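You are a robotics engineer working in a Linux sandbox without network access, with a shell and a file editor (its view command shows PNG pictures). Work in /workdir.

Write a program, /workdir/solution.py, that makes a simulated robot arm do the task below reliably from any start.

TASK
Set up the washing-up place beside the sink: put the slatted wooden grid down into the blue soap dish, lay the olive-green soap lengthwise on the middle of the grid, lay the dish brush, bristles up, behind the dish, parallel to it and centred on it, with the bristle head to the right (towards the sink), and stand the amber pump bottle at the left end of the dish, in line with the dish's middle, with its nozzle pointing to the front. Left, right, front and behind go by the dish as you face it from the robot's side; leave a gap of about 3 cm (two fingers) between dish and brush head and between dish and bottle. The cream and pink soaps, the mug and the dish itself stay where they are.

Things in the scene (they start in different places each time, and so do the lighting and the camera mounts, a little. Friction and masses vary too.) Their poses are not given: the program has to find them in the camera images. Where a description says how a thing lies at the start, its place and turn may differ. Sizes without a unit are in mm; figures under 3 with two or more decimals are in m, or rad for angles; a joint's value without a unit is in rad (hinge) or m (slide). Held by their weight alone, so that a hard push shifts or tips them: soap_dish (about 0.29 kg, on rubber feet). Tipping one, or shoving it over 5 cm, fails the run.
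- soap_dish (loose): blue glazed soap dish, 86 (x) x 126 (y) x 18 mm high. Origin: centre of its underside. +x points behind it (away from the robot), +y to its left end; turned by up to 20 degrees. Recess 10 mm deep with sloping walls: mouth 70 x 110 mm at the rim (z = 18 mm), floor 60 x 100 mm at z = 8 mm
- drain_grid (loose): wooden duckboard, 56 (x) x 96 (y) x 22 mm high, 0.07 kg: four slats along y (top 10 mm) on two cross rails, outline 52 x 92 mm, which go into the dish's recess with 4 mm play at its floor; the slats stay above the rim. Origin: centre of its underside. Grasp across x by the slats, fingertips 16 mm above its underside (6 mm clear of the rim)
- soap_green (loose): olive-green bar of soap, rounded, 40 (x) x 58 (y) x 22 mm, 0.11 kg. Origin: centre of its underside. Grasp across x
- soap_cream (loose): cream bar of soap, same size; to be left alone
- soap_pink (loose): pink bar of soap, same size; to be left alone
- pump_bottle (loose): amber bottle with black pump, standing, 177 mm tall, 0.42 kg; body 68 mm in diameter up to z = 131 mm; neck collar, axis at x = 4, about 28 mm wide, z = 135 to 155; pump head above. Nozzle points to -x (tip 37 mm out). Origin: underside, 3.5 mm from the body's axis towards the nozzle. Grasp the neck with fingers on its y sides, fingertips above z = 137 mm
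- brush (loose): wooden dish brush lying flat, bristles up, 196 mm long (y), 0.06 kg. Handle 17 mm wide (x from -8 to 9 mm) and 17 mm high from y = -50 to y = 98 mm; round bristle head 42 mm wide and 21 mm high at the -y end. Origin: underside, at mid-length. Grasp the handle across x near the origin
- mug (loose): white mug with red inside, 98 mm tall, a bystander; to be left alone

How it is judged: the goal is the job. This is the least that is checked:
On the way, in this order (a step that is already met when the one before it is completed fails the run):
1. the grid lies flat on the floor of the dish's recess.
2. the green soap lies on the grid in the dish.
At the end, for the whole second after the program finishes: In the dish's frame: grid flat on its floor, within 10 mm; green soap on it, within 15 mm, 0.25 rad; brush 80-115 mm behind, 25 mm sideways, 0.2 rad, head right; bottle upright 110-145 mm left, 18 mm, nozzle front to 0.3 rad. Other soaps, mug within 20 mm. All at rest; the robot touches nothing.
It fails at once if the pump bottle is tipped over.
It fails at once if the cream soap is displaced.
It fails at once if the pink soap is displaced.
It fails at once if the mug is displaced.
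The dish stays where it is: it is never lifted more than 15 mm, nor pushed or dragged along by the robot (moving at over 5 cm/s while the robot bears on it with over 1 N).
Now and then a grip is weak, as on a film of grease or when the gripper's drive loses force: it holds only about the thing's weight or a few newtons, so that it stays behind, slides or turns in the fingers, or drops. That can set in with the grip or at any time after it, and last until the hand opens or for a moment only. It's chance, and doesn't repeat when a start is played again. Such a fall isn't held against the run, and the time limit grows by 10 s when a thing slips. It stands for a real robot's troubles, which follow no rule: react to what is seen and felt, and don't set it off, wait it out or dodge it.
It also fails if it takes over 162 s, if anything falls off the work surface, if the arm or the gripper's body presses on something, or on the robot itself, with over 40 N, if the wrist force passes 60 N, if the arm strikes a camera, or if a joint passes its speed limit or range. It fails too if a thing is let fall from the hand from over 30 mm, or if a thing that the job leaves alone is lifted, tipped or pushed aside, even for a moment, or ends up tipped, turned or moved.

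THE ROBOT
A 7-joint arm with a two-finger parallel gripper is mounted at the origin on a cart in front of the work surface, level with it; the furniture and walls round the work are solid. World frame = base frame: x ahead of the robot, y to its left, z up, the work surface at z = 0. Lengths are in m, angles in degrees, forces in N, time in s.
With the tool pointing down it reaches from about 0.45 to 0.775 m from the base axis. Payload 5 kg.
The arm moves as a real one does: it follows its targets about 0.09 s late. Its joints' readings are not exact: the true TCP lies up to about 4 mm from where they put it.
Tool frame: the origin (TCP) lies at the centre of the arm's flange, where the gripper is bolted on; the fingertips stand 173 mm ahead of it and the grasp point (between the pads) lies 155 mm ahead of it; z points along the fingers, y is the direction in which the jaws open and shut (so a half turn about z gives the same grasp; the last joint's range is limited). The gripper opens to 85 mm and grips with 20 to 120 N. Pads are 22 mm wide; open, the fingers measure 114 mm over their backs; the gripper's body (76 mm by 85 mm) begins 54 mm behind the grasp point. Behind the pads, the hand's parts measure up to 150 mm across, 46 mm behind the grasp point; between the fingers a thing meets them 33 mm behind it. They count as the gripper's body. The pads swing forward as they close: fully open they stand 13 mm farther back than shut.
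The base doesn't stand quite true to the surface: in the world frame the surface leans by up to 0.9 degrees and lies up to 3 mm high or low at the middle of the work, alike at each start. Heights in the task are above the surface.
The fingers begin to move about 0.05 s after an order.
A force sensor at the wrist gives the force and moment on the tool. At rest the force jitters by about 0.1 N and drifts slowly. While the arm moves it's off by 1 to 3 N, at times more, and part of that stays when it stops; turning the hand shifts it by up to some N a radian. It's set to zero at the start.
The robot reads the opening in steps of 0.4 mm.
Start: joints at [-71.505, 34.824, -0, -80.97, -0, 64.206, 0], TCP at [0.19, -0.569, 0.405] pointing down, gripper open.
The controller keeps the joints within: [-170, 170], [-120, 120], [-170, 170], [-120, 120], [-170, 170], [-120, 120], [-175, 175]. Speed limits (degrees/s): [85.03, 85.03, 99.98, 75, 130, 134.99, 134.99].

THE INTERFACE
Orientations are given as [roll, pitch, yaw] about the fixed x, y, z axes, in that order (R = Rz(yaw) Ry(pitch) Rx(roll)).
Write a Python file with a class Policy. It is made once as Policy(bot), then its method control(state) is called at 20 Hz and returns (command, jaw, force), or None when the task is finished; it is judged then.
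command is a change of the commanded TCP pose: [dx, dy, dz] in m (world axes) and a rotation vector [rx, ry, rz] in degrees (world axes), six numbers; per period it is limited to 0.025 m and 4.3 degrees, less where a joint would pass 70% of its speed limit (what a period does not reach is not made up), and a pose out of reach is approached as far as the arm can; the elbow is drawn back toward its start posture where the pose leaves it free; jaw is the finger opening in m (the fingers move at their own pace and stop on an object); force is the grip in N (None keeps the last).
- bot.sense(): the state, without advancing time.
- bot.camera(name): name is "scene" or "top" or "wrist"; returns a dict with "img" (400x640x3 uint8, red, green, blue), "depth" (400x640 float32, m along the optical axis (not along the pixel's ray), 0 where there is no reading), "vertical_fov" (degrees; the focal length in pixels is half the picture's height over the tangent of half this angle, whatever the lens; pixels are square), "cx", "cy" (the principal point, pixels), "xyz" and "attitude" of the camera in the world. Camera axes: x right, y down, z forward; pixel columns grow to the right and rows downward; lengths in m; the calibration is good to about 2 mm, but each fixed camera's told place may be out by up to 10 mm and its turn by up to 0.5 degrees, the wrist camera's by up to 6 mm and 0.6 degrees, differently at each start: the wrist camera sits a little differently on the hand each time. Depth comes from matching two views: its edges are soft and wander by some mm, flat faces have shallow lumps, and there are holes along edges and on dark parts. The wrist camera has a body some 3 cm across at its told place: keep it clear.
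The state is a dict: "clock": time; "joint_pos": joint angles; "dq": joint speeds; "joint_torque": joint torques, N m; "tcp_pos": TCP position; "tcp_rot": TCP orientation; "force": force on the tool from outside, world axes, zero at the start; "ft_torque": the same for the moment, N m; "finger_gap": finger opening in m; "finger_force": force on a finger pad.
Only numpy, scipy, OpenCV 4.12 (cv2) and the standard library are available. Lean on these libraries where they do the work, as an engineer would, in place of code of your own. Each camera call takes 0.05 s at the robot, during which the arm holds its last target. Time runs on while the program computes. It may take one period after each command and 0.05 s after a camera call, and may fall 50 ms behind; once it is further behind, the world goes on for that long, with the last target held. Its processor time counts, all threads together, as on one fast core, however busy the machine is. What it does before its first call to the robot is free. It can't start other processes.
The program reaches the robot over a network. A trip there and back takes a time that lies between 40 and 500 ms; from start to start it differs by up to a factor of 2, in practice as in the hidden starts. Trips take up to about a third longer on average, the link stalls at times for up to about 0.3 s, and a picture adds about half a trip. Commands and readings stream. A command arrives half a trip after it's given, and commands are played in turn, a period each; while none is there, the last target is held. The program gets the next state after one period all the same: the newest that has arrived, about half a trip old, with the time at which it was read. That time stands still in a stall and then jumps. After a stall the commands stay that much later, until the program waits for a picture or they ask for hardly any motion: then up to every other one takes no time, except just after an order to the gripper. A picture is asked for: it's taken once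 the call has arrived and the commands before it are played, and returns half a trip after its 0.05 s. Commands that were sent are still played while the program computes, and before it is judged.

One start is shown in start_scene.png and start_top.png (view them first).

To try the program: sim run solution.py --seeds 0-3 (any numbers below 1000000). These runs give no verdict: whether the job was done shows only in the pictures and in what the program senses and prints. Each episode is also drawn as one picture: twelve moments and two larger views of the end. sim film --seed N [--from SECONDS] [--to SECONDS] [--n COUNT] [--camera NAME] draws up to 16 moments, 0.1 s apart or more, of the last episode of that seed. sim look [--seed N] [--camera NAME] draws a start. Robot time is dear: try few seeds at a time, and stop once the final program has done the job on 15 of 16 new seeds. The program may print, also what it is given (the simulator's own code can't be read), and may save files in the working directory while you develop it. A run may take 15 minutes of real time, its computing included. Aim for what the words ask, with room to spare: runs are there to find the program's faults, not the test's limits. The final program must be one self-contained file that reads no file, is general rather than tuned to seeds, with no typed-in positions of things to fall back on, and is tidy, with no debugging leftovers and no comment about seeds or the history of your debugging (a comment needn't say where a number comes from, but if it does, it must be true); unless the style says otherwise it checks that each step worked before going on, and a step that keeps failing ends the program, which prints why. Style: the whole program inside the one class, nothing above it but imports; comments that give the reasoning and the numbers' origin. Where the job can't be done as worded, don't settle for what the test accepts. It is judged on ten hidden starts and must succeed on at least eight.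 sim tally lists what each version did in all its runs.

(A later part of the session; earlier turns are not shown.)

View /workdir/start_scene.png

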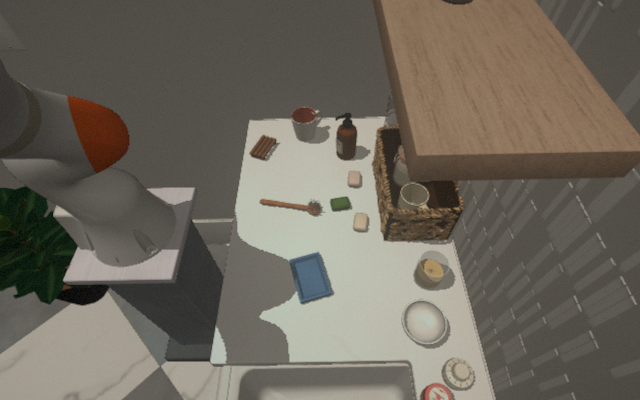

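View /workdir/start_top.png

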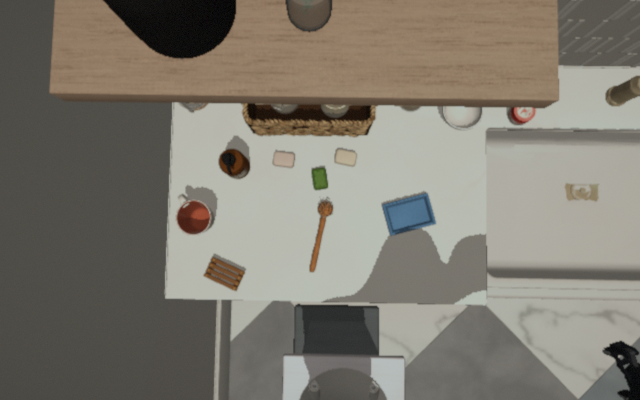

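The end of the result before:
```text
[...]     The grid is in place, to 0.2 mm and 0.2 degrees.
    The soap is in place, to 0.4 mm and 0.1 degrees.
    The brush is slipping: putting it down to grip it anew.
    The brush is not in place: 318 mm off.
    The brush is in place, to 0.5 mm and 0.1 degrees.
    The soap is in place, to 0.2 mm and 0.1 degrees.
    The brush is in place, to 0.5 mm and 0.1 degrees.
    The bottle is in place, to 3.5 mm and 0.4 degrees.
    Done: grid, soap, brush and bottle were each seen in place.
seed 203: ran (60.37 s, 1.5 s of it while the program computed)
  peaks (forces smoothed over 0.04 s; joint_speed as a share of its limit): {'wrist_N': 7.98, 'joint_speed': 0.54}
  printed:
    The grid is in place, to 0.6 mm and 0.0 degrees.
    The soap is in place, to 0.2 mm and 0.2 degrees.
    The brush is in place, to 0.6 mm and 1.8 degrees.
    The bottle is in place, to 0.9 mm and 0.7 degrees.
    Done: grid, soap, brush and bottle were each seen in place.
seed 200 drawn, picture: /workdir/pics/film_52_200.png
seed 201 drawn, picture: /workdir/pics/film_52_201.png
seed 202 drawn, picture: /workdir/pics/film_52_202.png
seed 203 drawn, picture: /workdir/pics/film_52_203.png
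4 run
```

```bash
cd /workdir; cat > ends.py <<'E'
import cv2,numpy as np,sys,glob
ims=[]
for s in sys.argv[1:]:
    f=sorted(glob.glob('pics/film_*_%s.png'%s),key=lambda f:int(f.split('_')[1]))[-1];im=cv2.imread(f)
    a=np.hstack([cv2.resize(im[450:675,900:],(500,375),interpolation=cv2.INTER_CUBIC)[90:340,130:430],cv2.resize(im[675:,:600],(333,250),interpolation=cv2.INTER_AREA),cv2.resize(im[760:1030,700:1120],(389,250))])
    cv2.putText(a,s,(5,240),0,.8,(0,0,255),2);ims.append(a)
cv2.imwrite('d.png',np.vstack(ims))
E
python3 ends.py 200 201 202 203; sim tally | tail -3
```

View /workdir/d.png

View /workdir/pics/film_52_202.png

```text
version 9, dev.py: 1 runs, on seeds 5; peak wrist force 5 N, highest fall 11 mm, largest shift of a thing to be left alone 0 mm
version 10, dev.py: 1 runs, on seeds 5; peak wrist force 11 N, highest fall 13 mm, largest shift of a thing to be left alone 0 mm
version 11, solution.py as it stands: 4 runs, on seeds 200-203; peak wrist force 23 N, highest fall 0 mm, largest shift of a thing to be left alone 0 mm
```

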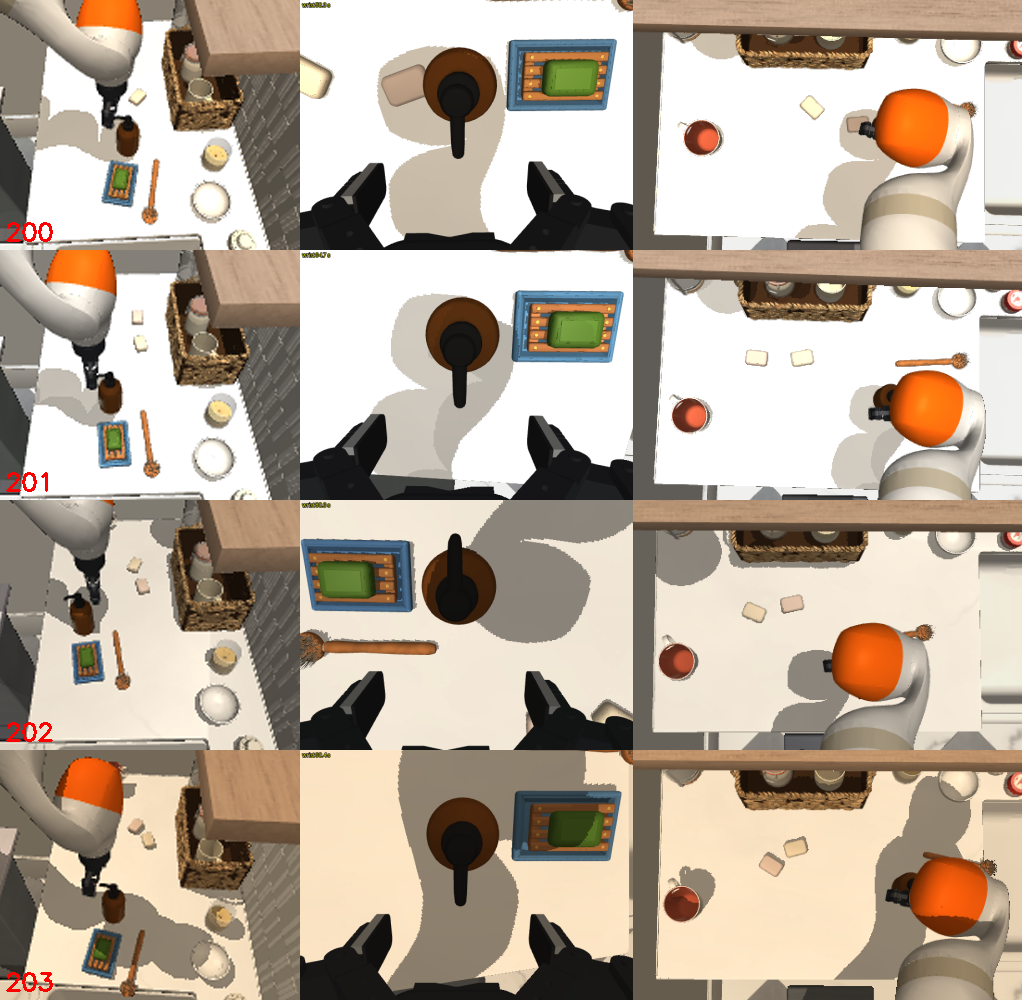

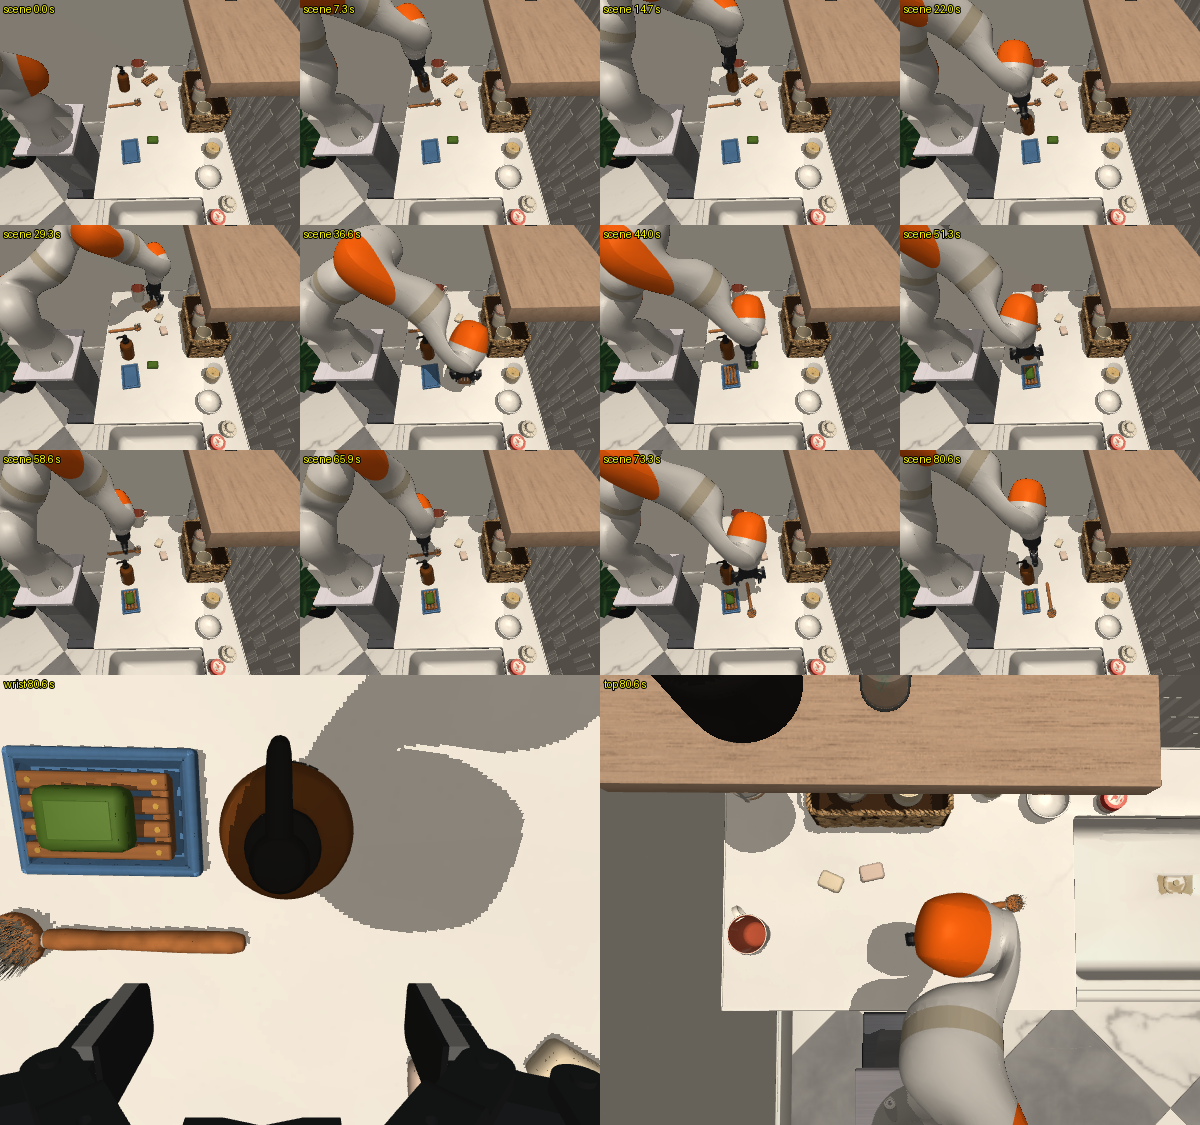

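```bash
cd /workdir; sim run solution.py --seeds 204-209 | grep -v drawn; python3 ends.py 204 205 206 207 208 209
```

View /workdir/d.png

```text
seed 204: ran (72.48 s, 2.57 s of it while the program computed)
  peaks (forces smoothed over 0.04 s; joint_speed as a share of its limit): {'wrist_N': 7.93, 'joint_speed': 0.54}
  printed:
    The grid is slipping: putting it down to grip it anew.
    The grid is not in place: 594 mm off.
    The grid is in place, to 0.7 mm and 0.1 degrees.
    The soap is in place, to 0.3 mm and 0.3 degrees.
    The brush is in place, to 0.5 mm and 0.0 degrees.
    The bottle is in place, to 0.2 mm and 0.0 degrees.
    The soap is in place, to 0.1 mm and 0.1 degrees.
    The brush is in place, to 0.2 mm and 0.0 degrees.
    The bottle is in place, to 0.2 mm and 0.4 degrees.
    Done: grid, soap, brush and bottle were each seen in place.
seed 205: ran (63.68 s, 2.12 s of it while the program computed)
  peaks (forces smoothed over 0.04 s; joint_speed as a share of its limit): {'wrist_N': 8.08, 'joint_speed': 0.54}
  printed:
    The grid is in place, to 0.9 mm and 0.1 degrees.
    The soap is in place, to 0.3 mm and 0.1 degrees.
    The brush is in place, to 0.4 mm and 0.1 degrees.
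    The bottle is in place, to 0.7 mm and 1.1 degrees.
    Done: grid, soap, brush and bottle were each seen in place.
seed 206: ran (57.74 s, 1.23 s of it while the program computed)
  peaks (forces smoothed over 0.04 s; joint_speed as a share of its limit): {'wrist_N': 6.29, 'joint_speed': 0.52}
  printed:
    The grid is in place, to 1.0 mm and 0.1 degrees.
    The soap is in place, to 0.3 mm and 0.2 degrees.
    The brush is in place, to 0.7 mm and 0.1 degrees.
    The bottle is in place, to 0.5 mm and 1.9 degrees.
    Done: grid, soap, brush and bottle were each seen in place.
seed 207: ran (57.03 s, 1.43 s of it while the program computed)
  peaks (forces smoothed over 0.04 s; joint_speed as a share of its limit): {'wrist_N': 7.25, 'joint_speed': 0.5}
  printed:
    The grid is in place, to 1.2 mm and 0.0 degrees.
    The soap is in place, to 0.6 mm and 0.6 degrees.
    The brush is in place, to 0.8 mm and 0.0 degrees.
    The bottle is in place, to 1.5 mm and 1.0 degrees.
    Done: grid, soap, brush and bottle were each seen in place.
seed 208: ran (55.48 s, 1.58 s of it while the program computed)
  peaks (forces smoothed over 0.04 s; joint_speed as a share of its limit): {'wrist_N': 6.05, 'joint_speed': 0.54}
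  printed:
    The grid is in place, to 0.6 mm and 0.0 degrees.
    The soap is in place, to 0.6 mm and 0.1 degrees.
    The brush is in place, to 0.4 mm and 0.0 degrees.
    The bottle is in place, to 1.8 mm and 0.7 degrees.
    Done: grid, soap, brush and bottle were each seen in place.
seed 209: ran (59.84 s, 1.64 s of it while the program computed)
  peaks (forces smoothed over 0.04 s; joint_speed as a share of its limit): {'wrist_N': 9.48, 'joint_speed': 0.5}
  printed:
    The grid is in place, to 0.7 mm and 0.1 degrees.
    The soap is in place, to 0.1 mm and 0.0 degrees.
    The brush is in place, to 0.4 mm and 0.2 degrees.
    The bottle is in place, to 1.0 mm and 0.9 degrees.
    Done: grid, soap, brush and bottle were each seen in place.
6 run
```

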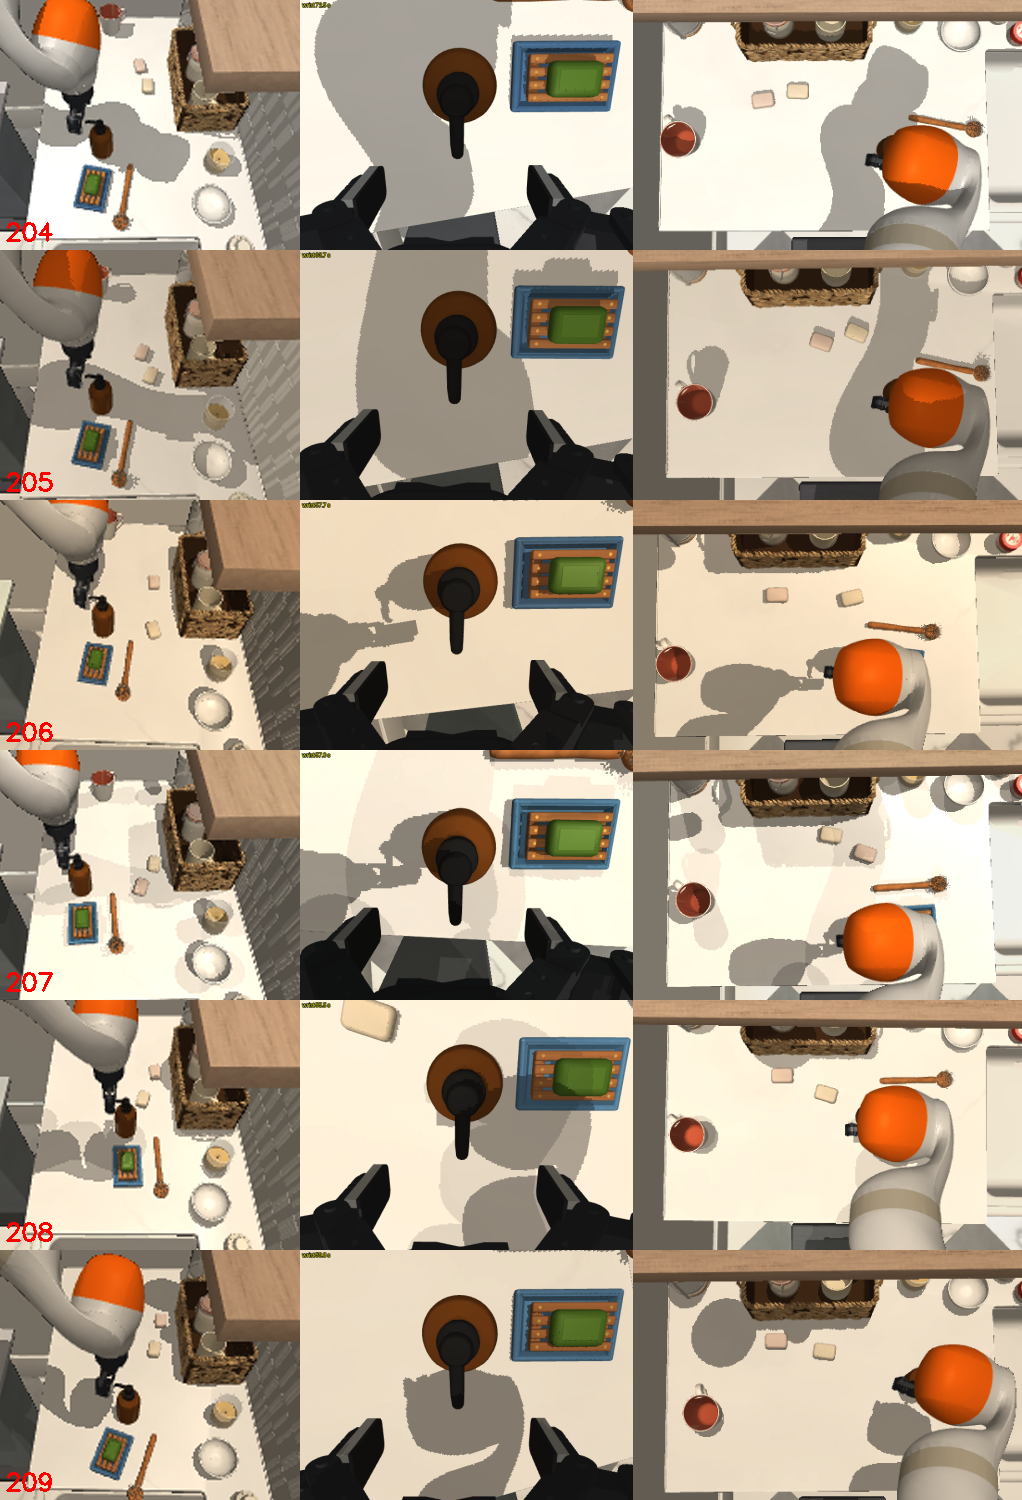

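```bash
cd /workdir && sim run solution.py --seeds 210-215 | grep -v drawn; python3 ends.py 210 211 212 213 214 215; sim tally | tail -4
```

```text
seed 210: ran (57.48 s, 1.44 s of it while the program computed)
  peaks (forces smoothed over 0.04 s; joint_speed as a share of its limit): {'wrist_N': 6.75, 'joint_speed': 0.5}
  printed:
    The grid is in place, to 0.6 mm and 0.0 degrees.
    The soap is in place, to 0.3 mm and 0.1 degrees.
    The brush is in place, to 1.2 mm and 1.8 degrees.
    The bottle is in place, to 1.1 mm and 0.8 degrees.
    Done: grid, soap, brush and bottle were each seen in place.
seed 211: ran (59.57 s, 1.27 s of it while the program computed)
  peaks (forces smoothed over 0.04 s; joint_speed as a share of its limit): {'wrist_N': 9.78, 'joint_speed': 0.52}
  printed:
    The grid is in place, to 0.2 mm and 0.0 degrees.
    The soap is in place, to 0.8 mm and 0.1 degrees.
    The brush is in place, to 0.5 mm and 0.1 degrees.
    The bottle is in place, to 2.3 mm and 1.7 degrees.
    Done: grid, soap, brush and bottle were each seen in place.
seed 212: ran (70.9 s, 1.81 s of it while the program computed)
  peaks (forces smoothed over 0.04 s; joint_speed as a share of its limit): {'wrist_N': 6.62, 'joint_speed': 0.52}
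  printed:
    The grid is in place, to 0.5 mm and 0.2 degrees.
    The soap is in place, to 0.5 mm and 0.4 degrees.
    The brush is in place, to 0.5 mm and 0.1 degrees.
    The bottle is slipping: putting it down to grip it anew.
    The bottle is not in place: 485 mm off.
    The bottle is in place, to 1.3 mm and 0.0 degrees.
    The soap is in place, to 1.7 mm and 0.4 degrees.
    The brush is in place, to 2.1 mm and 0.1 degrees.
    The bottle is in place, to 1.0 mm and 0.2 degrees.
    Done: grid, soap, brush and bottle were each seen in place.
seed 213: ran (57.66 s, 1.77 s of it while the program computed)
  peaks (forces smoothed over 0.04 s; joint_speed as a share of its limit): {'wrist_N': 7.88, 'joint_speed': 0.51}
  printed:
    The grid is in place, to 0.6 mm and 0.0 degrees.
    The soap is in place, to 0.4 mm and 0.2 degrees.
    The brush is in place, to 0.3 mm and 0.1 degrees.
    The bottle is in place, to 1.2 mm and 0.5 degrees.
    Done: grid, soap, brush and bottle were each seen in place.
seed 214: ran (57.47 s, 0.99 s of it while the program computed)
  peaks (forces smoothed over 0.04 s; joint_speed as a share of its limit): {'wrist_N': 7.19, 'joint_speed': 0.51}
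  printed:
    The grid is in place, to 0.6 mm and 0.0 degrees.
    The soap is in place, to 0.6 mm and 0.2 degrees.
    The brush is in place, to 0.5 mm and 0.1 degrees.
    The bottle is in place, to 0.9 mm and 0.5 degrees.
    Done: grid, soap, brush and bottle were each seen in place.
seed 215: ran (55.88 s, 1.02 s of it while the program computed)
  peaks (forces smoothed over 0.04 s; joint_speed as a share of its limit): {'wrist_N': 9.77, 'joint_speed': 0.49}
  printed:
    The grid is in place, to 0.3 mm and 0.0 degrees.
    The soap is in place, to 0.4 mm and 0.4 degrees.
    The brush is in place, to 0.5 mm and 0.1 degrees.
    The bottle is in place, to 1.1 mm and 0.1 degrees.
    Done: grid, soap, brush and bottle were each seen in place.
6 run
version 8, dev.py: 2 runs, on seeds 5,7; peak wrist force 7 N, highest fall 13 mm, largest shift of a thing to be left alone 0 mm
version 9, dev.py: 1 runs, on seeds 5; peak wrist force 5 N, highest fall 11 mm, largest shift of a thing to be left alone 0 mm
version 10, dev.py: 1 runs, on seeds 5; peak wrist force 11 N, highest fall 13 mm, largest shift of a thing to be left alone 0 mm
version 11, solution.py as it stands: 16 runs, on seeds 200-215; peak wrist force 23 N, highest fall 1 mm, largest shift of a thing to be left alone 0 mm
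```

View /workdir/d.png

```bash
cd /workdir && sim tally; head -30 solution.py; wc -l solution.py; grep -niE "seed|debug|open\(" solution.py
```

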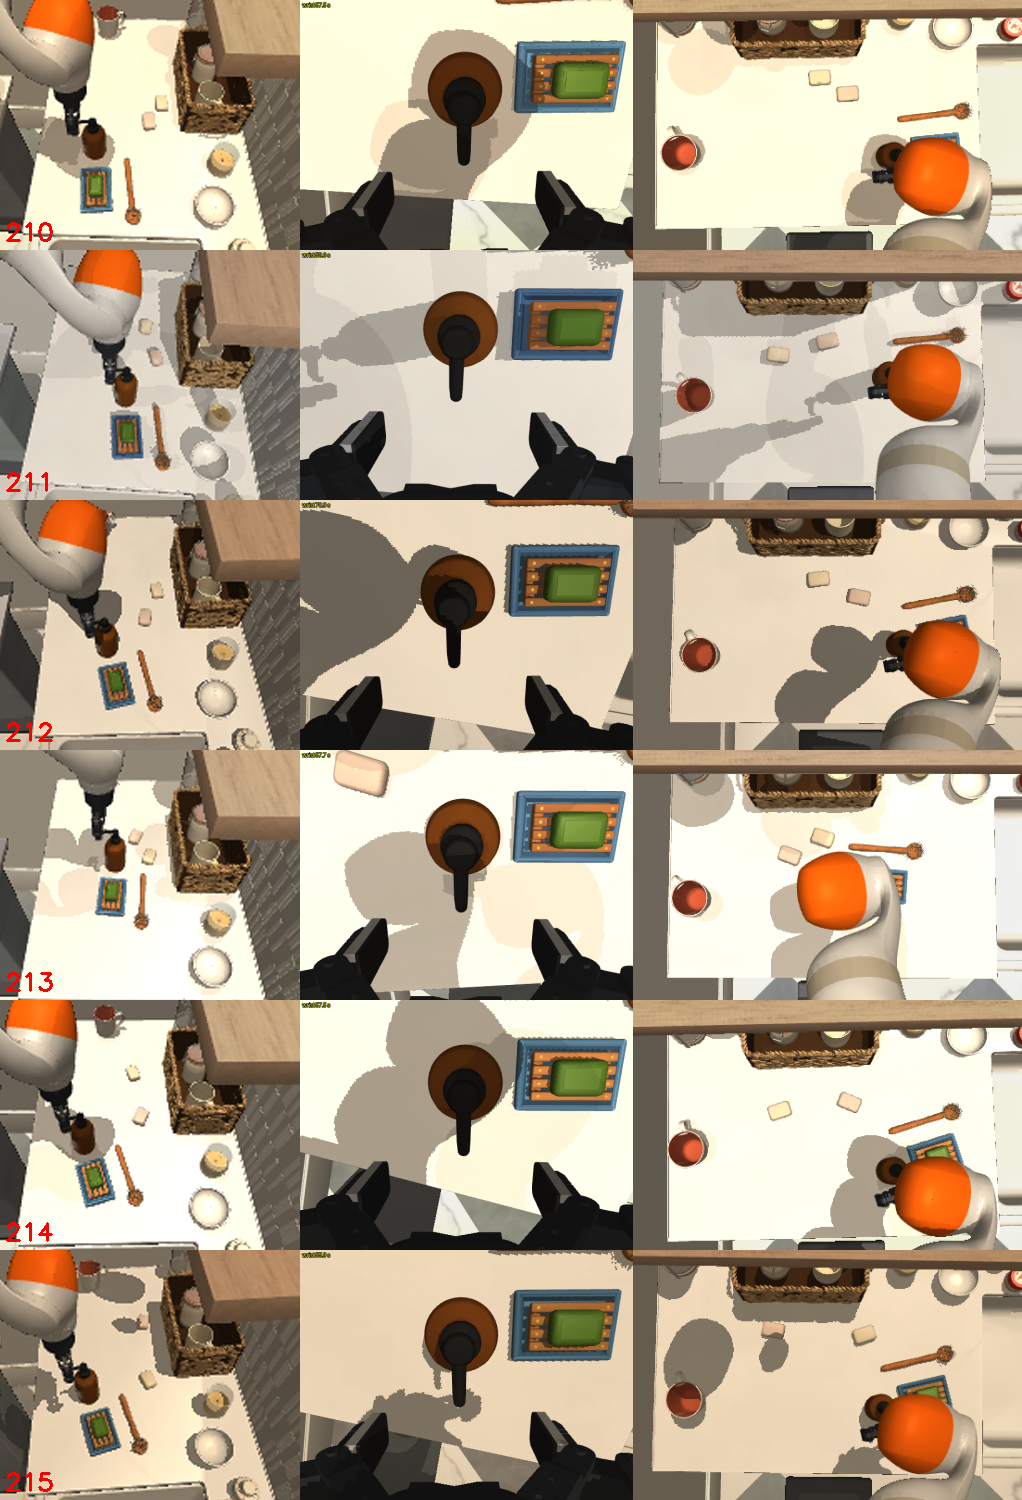

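```text
version 1, cap.py: 2 runs, on seeds 0-1; peak wrist force 0 N, highest fall 0 mm, largest shift of a thing to be left alone 0 mm
version 2, probe.py: 1 runs, on seeds 0; peak wrist force 32 N, highest fall 0 mm, largest shift of a thing to be left alone 0 mm
version 3, dev.py: 1 runs, on seeds 2; peak wrist force 9 N, highest fall 1 mm, largest shift of a thing to be left alone 0 mm
version 4, dev.py: 3 runs, on seeds 1,3,5; peak wrist force 11 N, highest fall 1 mm, largest shift of a thing to be left alone 0 mm
version 5, cap.py: 30 runs, on seeds 100-129; peak wrist force 0 N, highest fall 0 mm, largest shift of a thing to be left alone 0 mm
version 6, dev.py: 4 runs, on seeds 109-110,116,125; peak wrist force 10 N, highest fall 1 mm, largest shift of a thing to be left alone 0 mm
version 7, dev.py: 3 runs, on seeds 3,5,116; peak wrist force 32 N, highest fall 31 mm, largest shift of a thing to be left alone 0 mm
version 8, dev.py: 2 runs, on seeds 5,7; peak wrist force 7 N, highest fall 13 mm, largest shift of a thing to be left alone 0 mm
version 9, dev.py: 1 runs, on seeds 5; peak wrist force 5 N, highest fall 11 mm, largest shift of a thing to be left alone 0 mm
version 10, dev.py: 1 runs, on seeds 5; peak wrist force 11 N, highest fall 13 mm, largest shift of a thing to be left alone 0 mm
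version 11, solution.py as it stands: 16 runs, on seeds 200-215; peak wrist force 23 N, highest fall 1 mm, largest shift of a thing to be left alone 0 mm
import itertools
from types import SimpleNamespace

import cv2
import numpy as np
from scipy.optimize import least_squares
from scipy.sparse import csr_matrix
from scipy.sparse.csgraph import dijkstra
from scipy.spatial import Delaunay, KDTree
from scipy.spatial.transform import Rotation
from scipy.stats import theilslopes


class Policy:
    """Sets up the washing-up place: grid into the dish, soap on the grid, brush behind, bottle left.

    The top camera gives a rough map. The wrist camera, calibrated on the fingertips, measures each
    thing before it is gripped, in the hand, and again once it is put down; a thing that is not in
    its place then (after a slip, say) is simply fetched again from wherever it lies.

    The job is written as generators that yield one command per period. All poses are
    [x, y, z, yaw] (m, rad) in the counter's frame: the base frame, tilted and raised onto the
    counter. The tool always points straight at the counter. A thing's z is that of its underside,
    and its yaw is that of the tool's x axis when it is gripped (the jaws close across that axis):
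    along the grid and the soap, towards the brush's head, away from the bottle's nozzle.
    """

    class GiveUp(Exception):
        """A step keeps failing; the message says why."""

1139 solution.py
```

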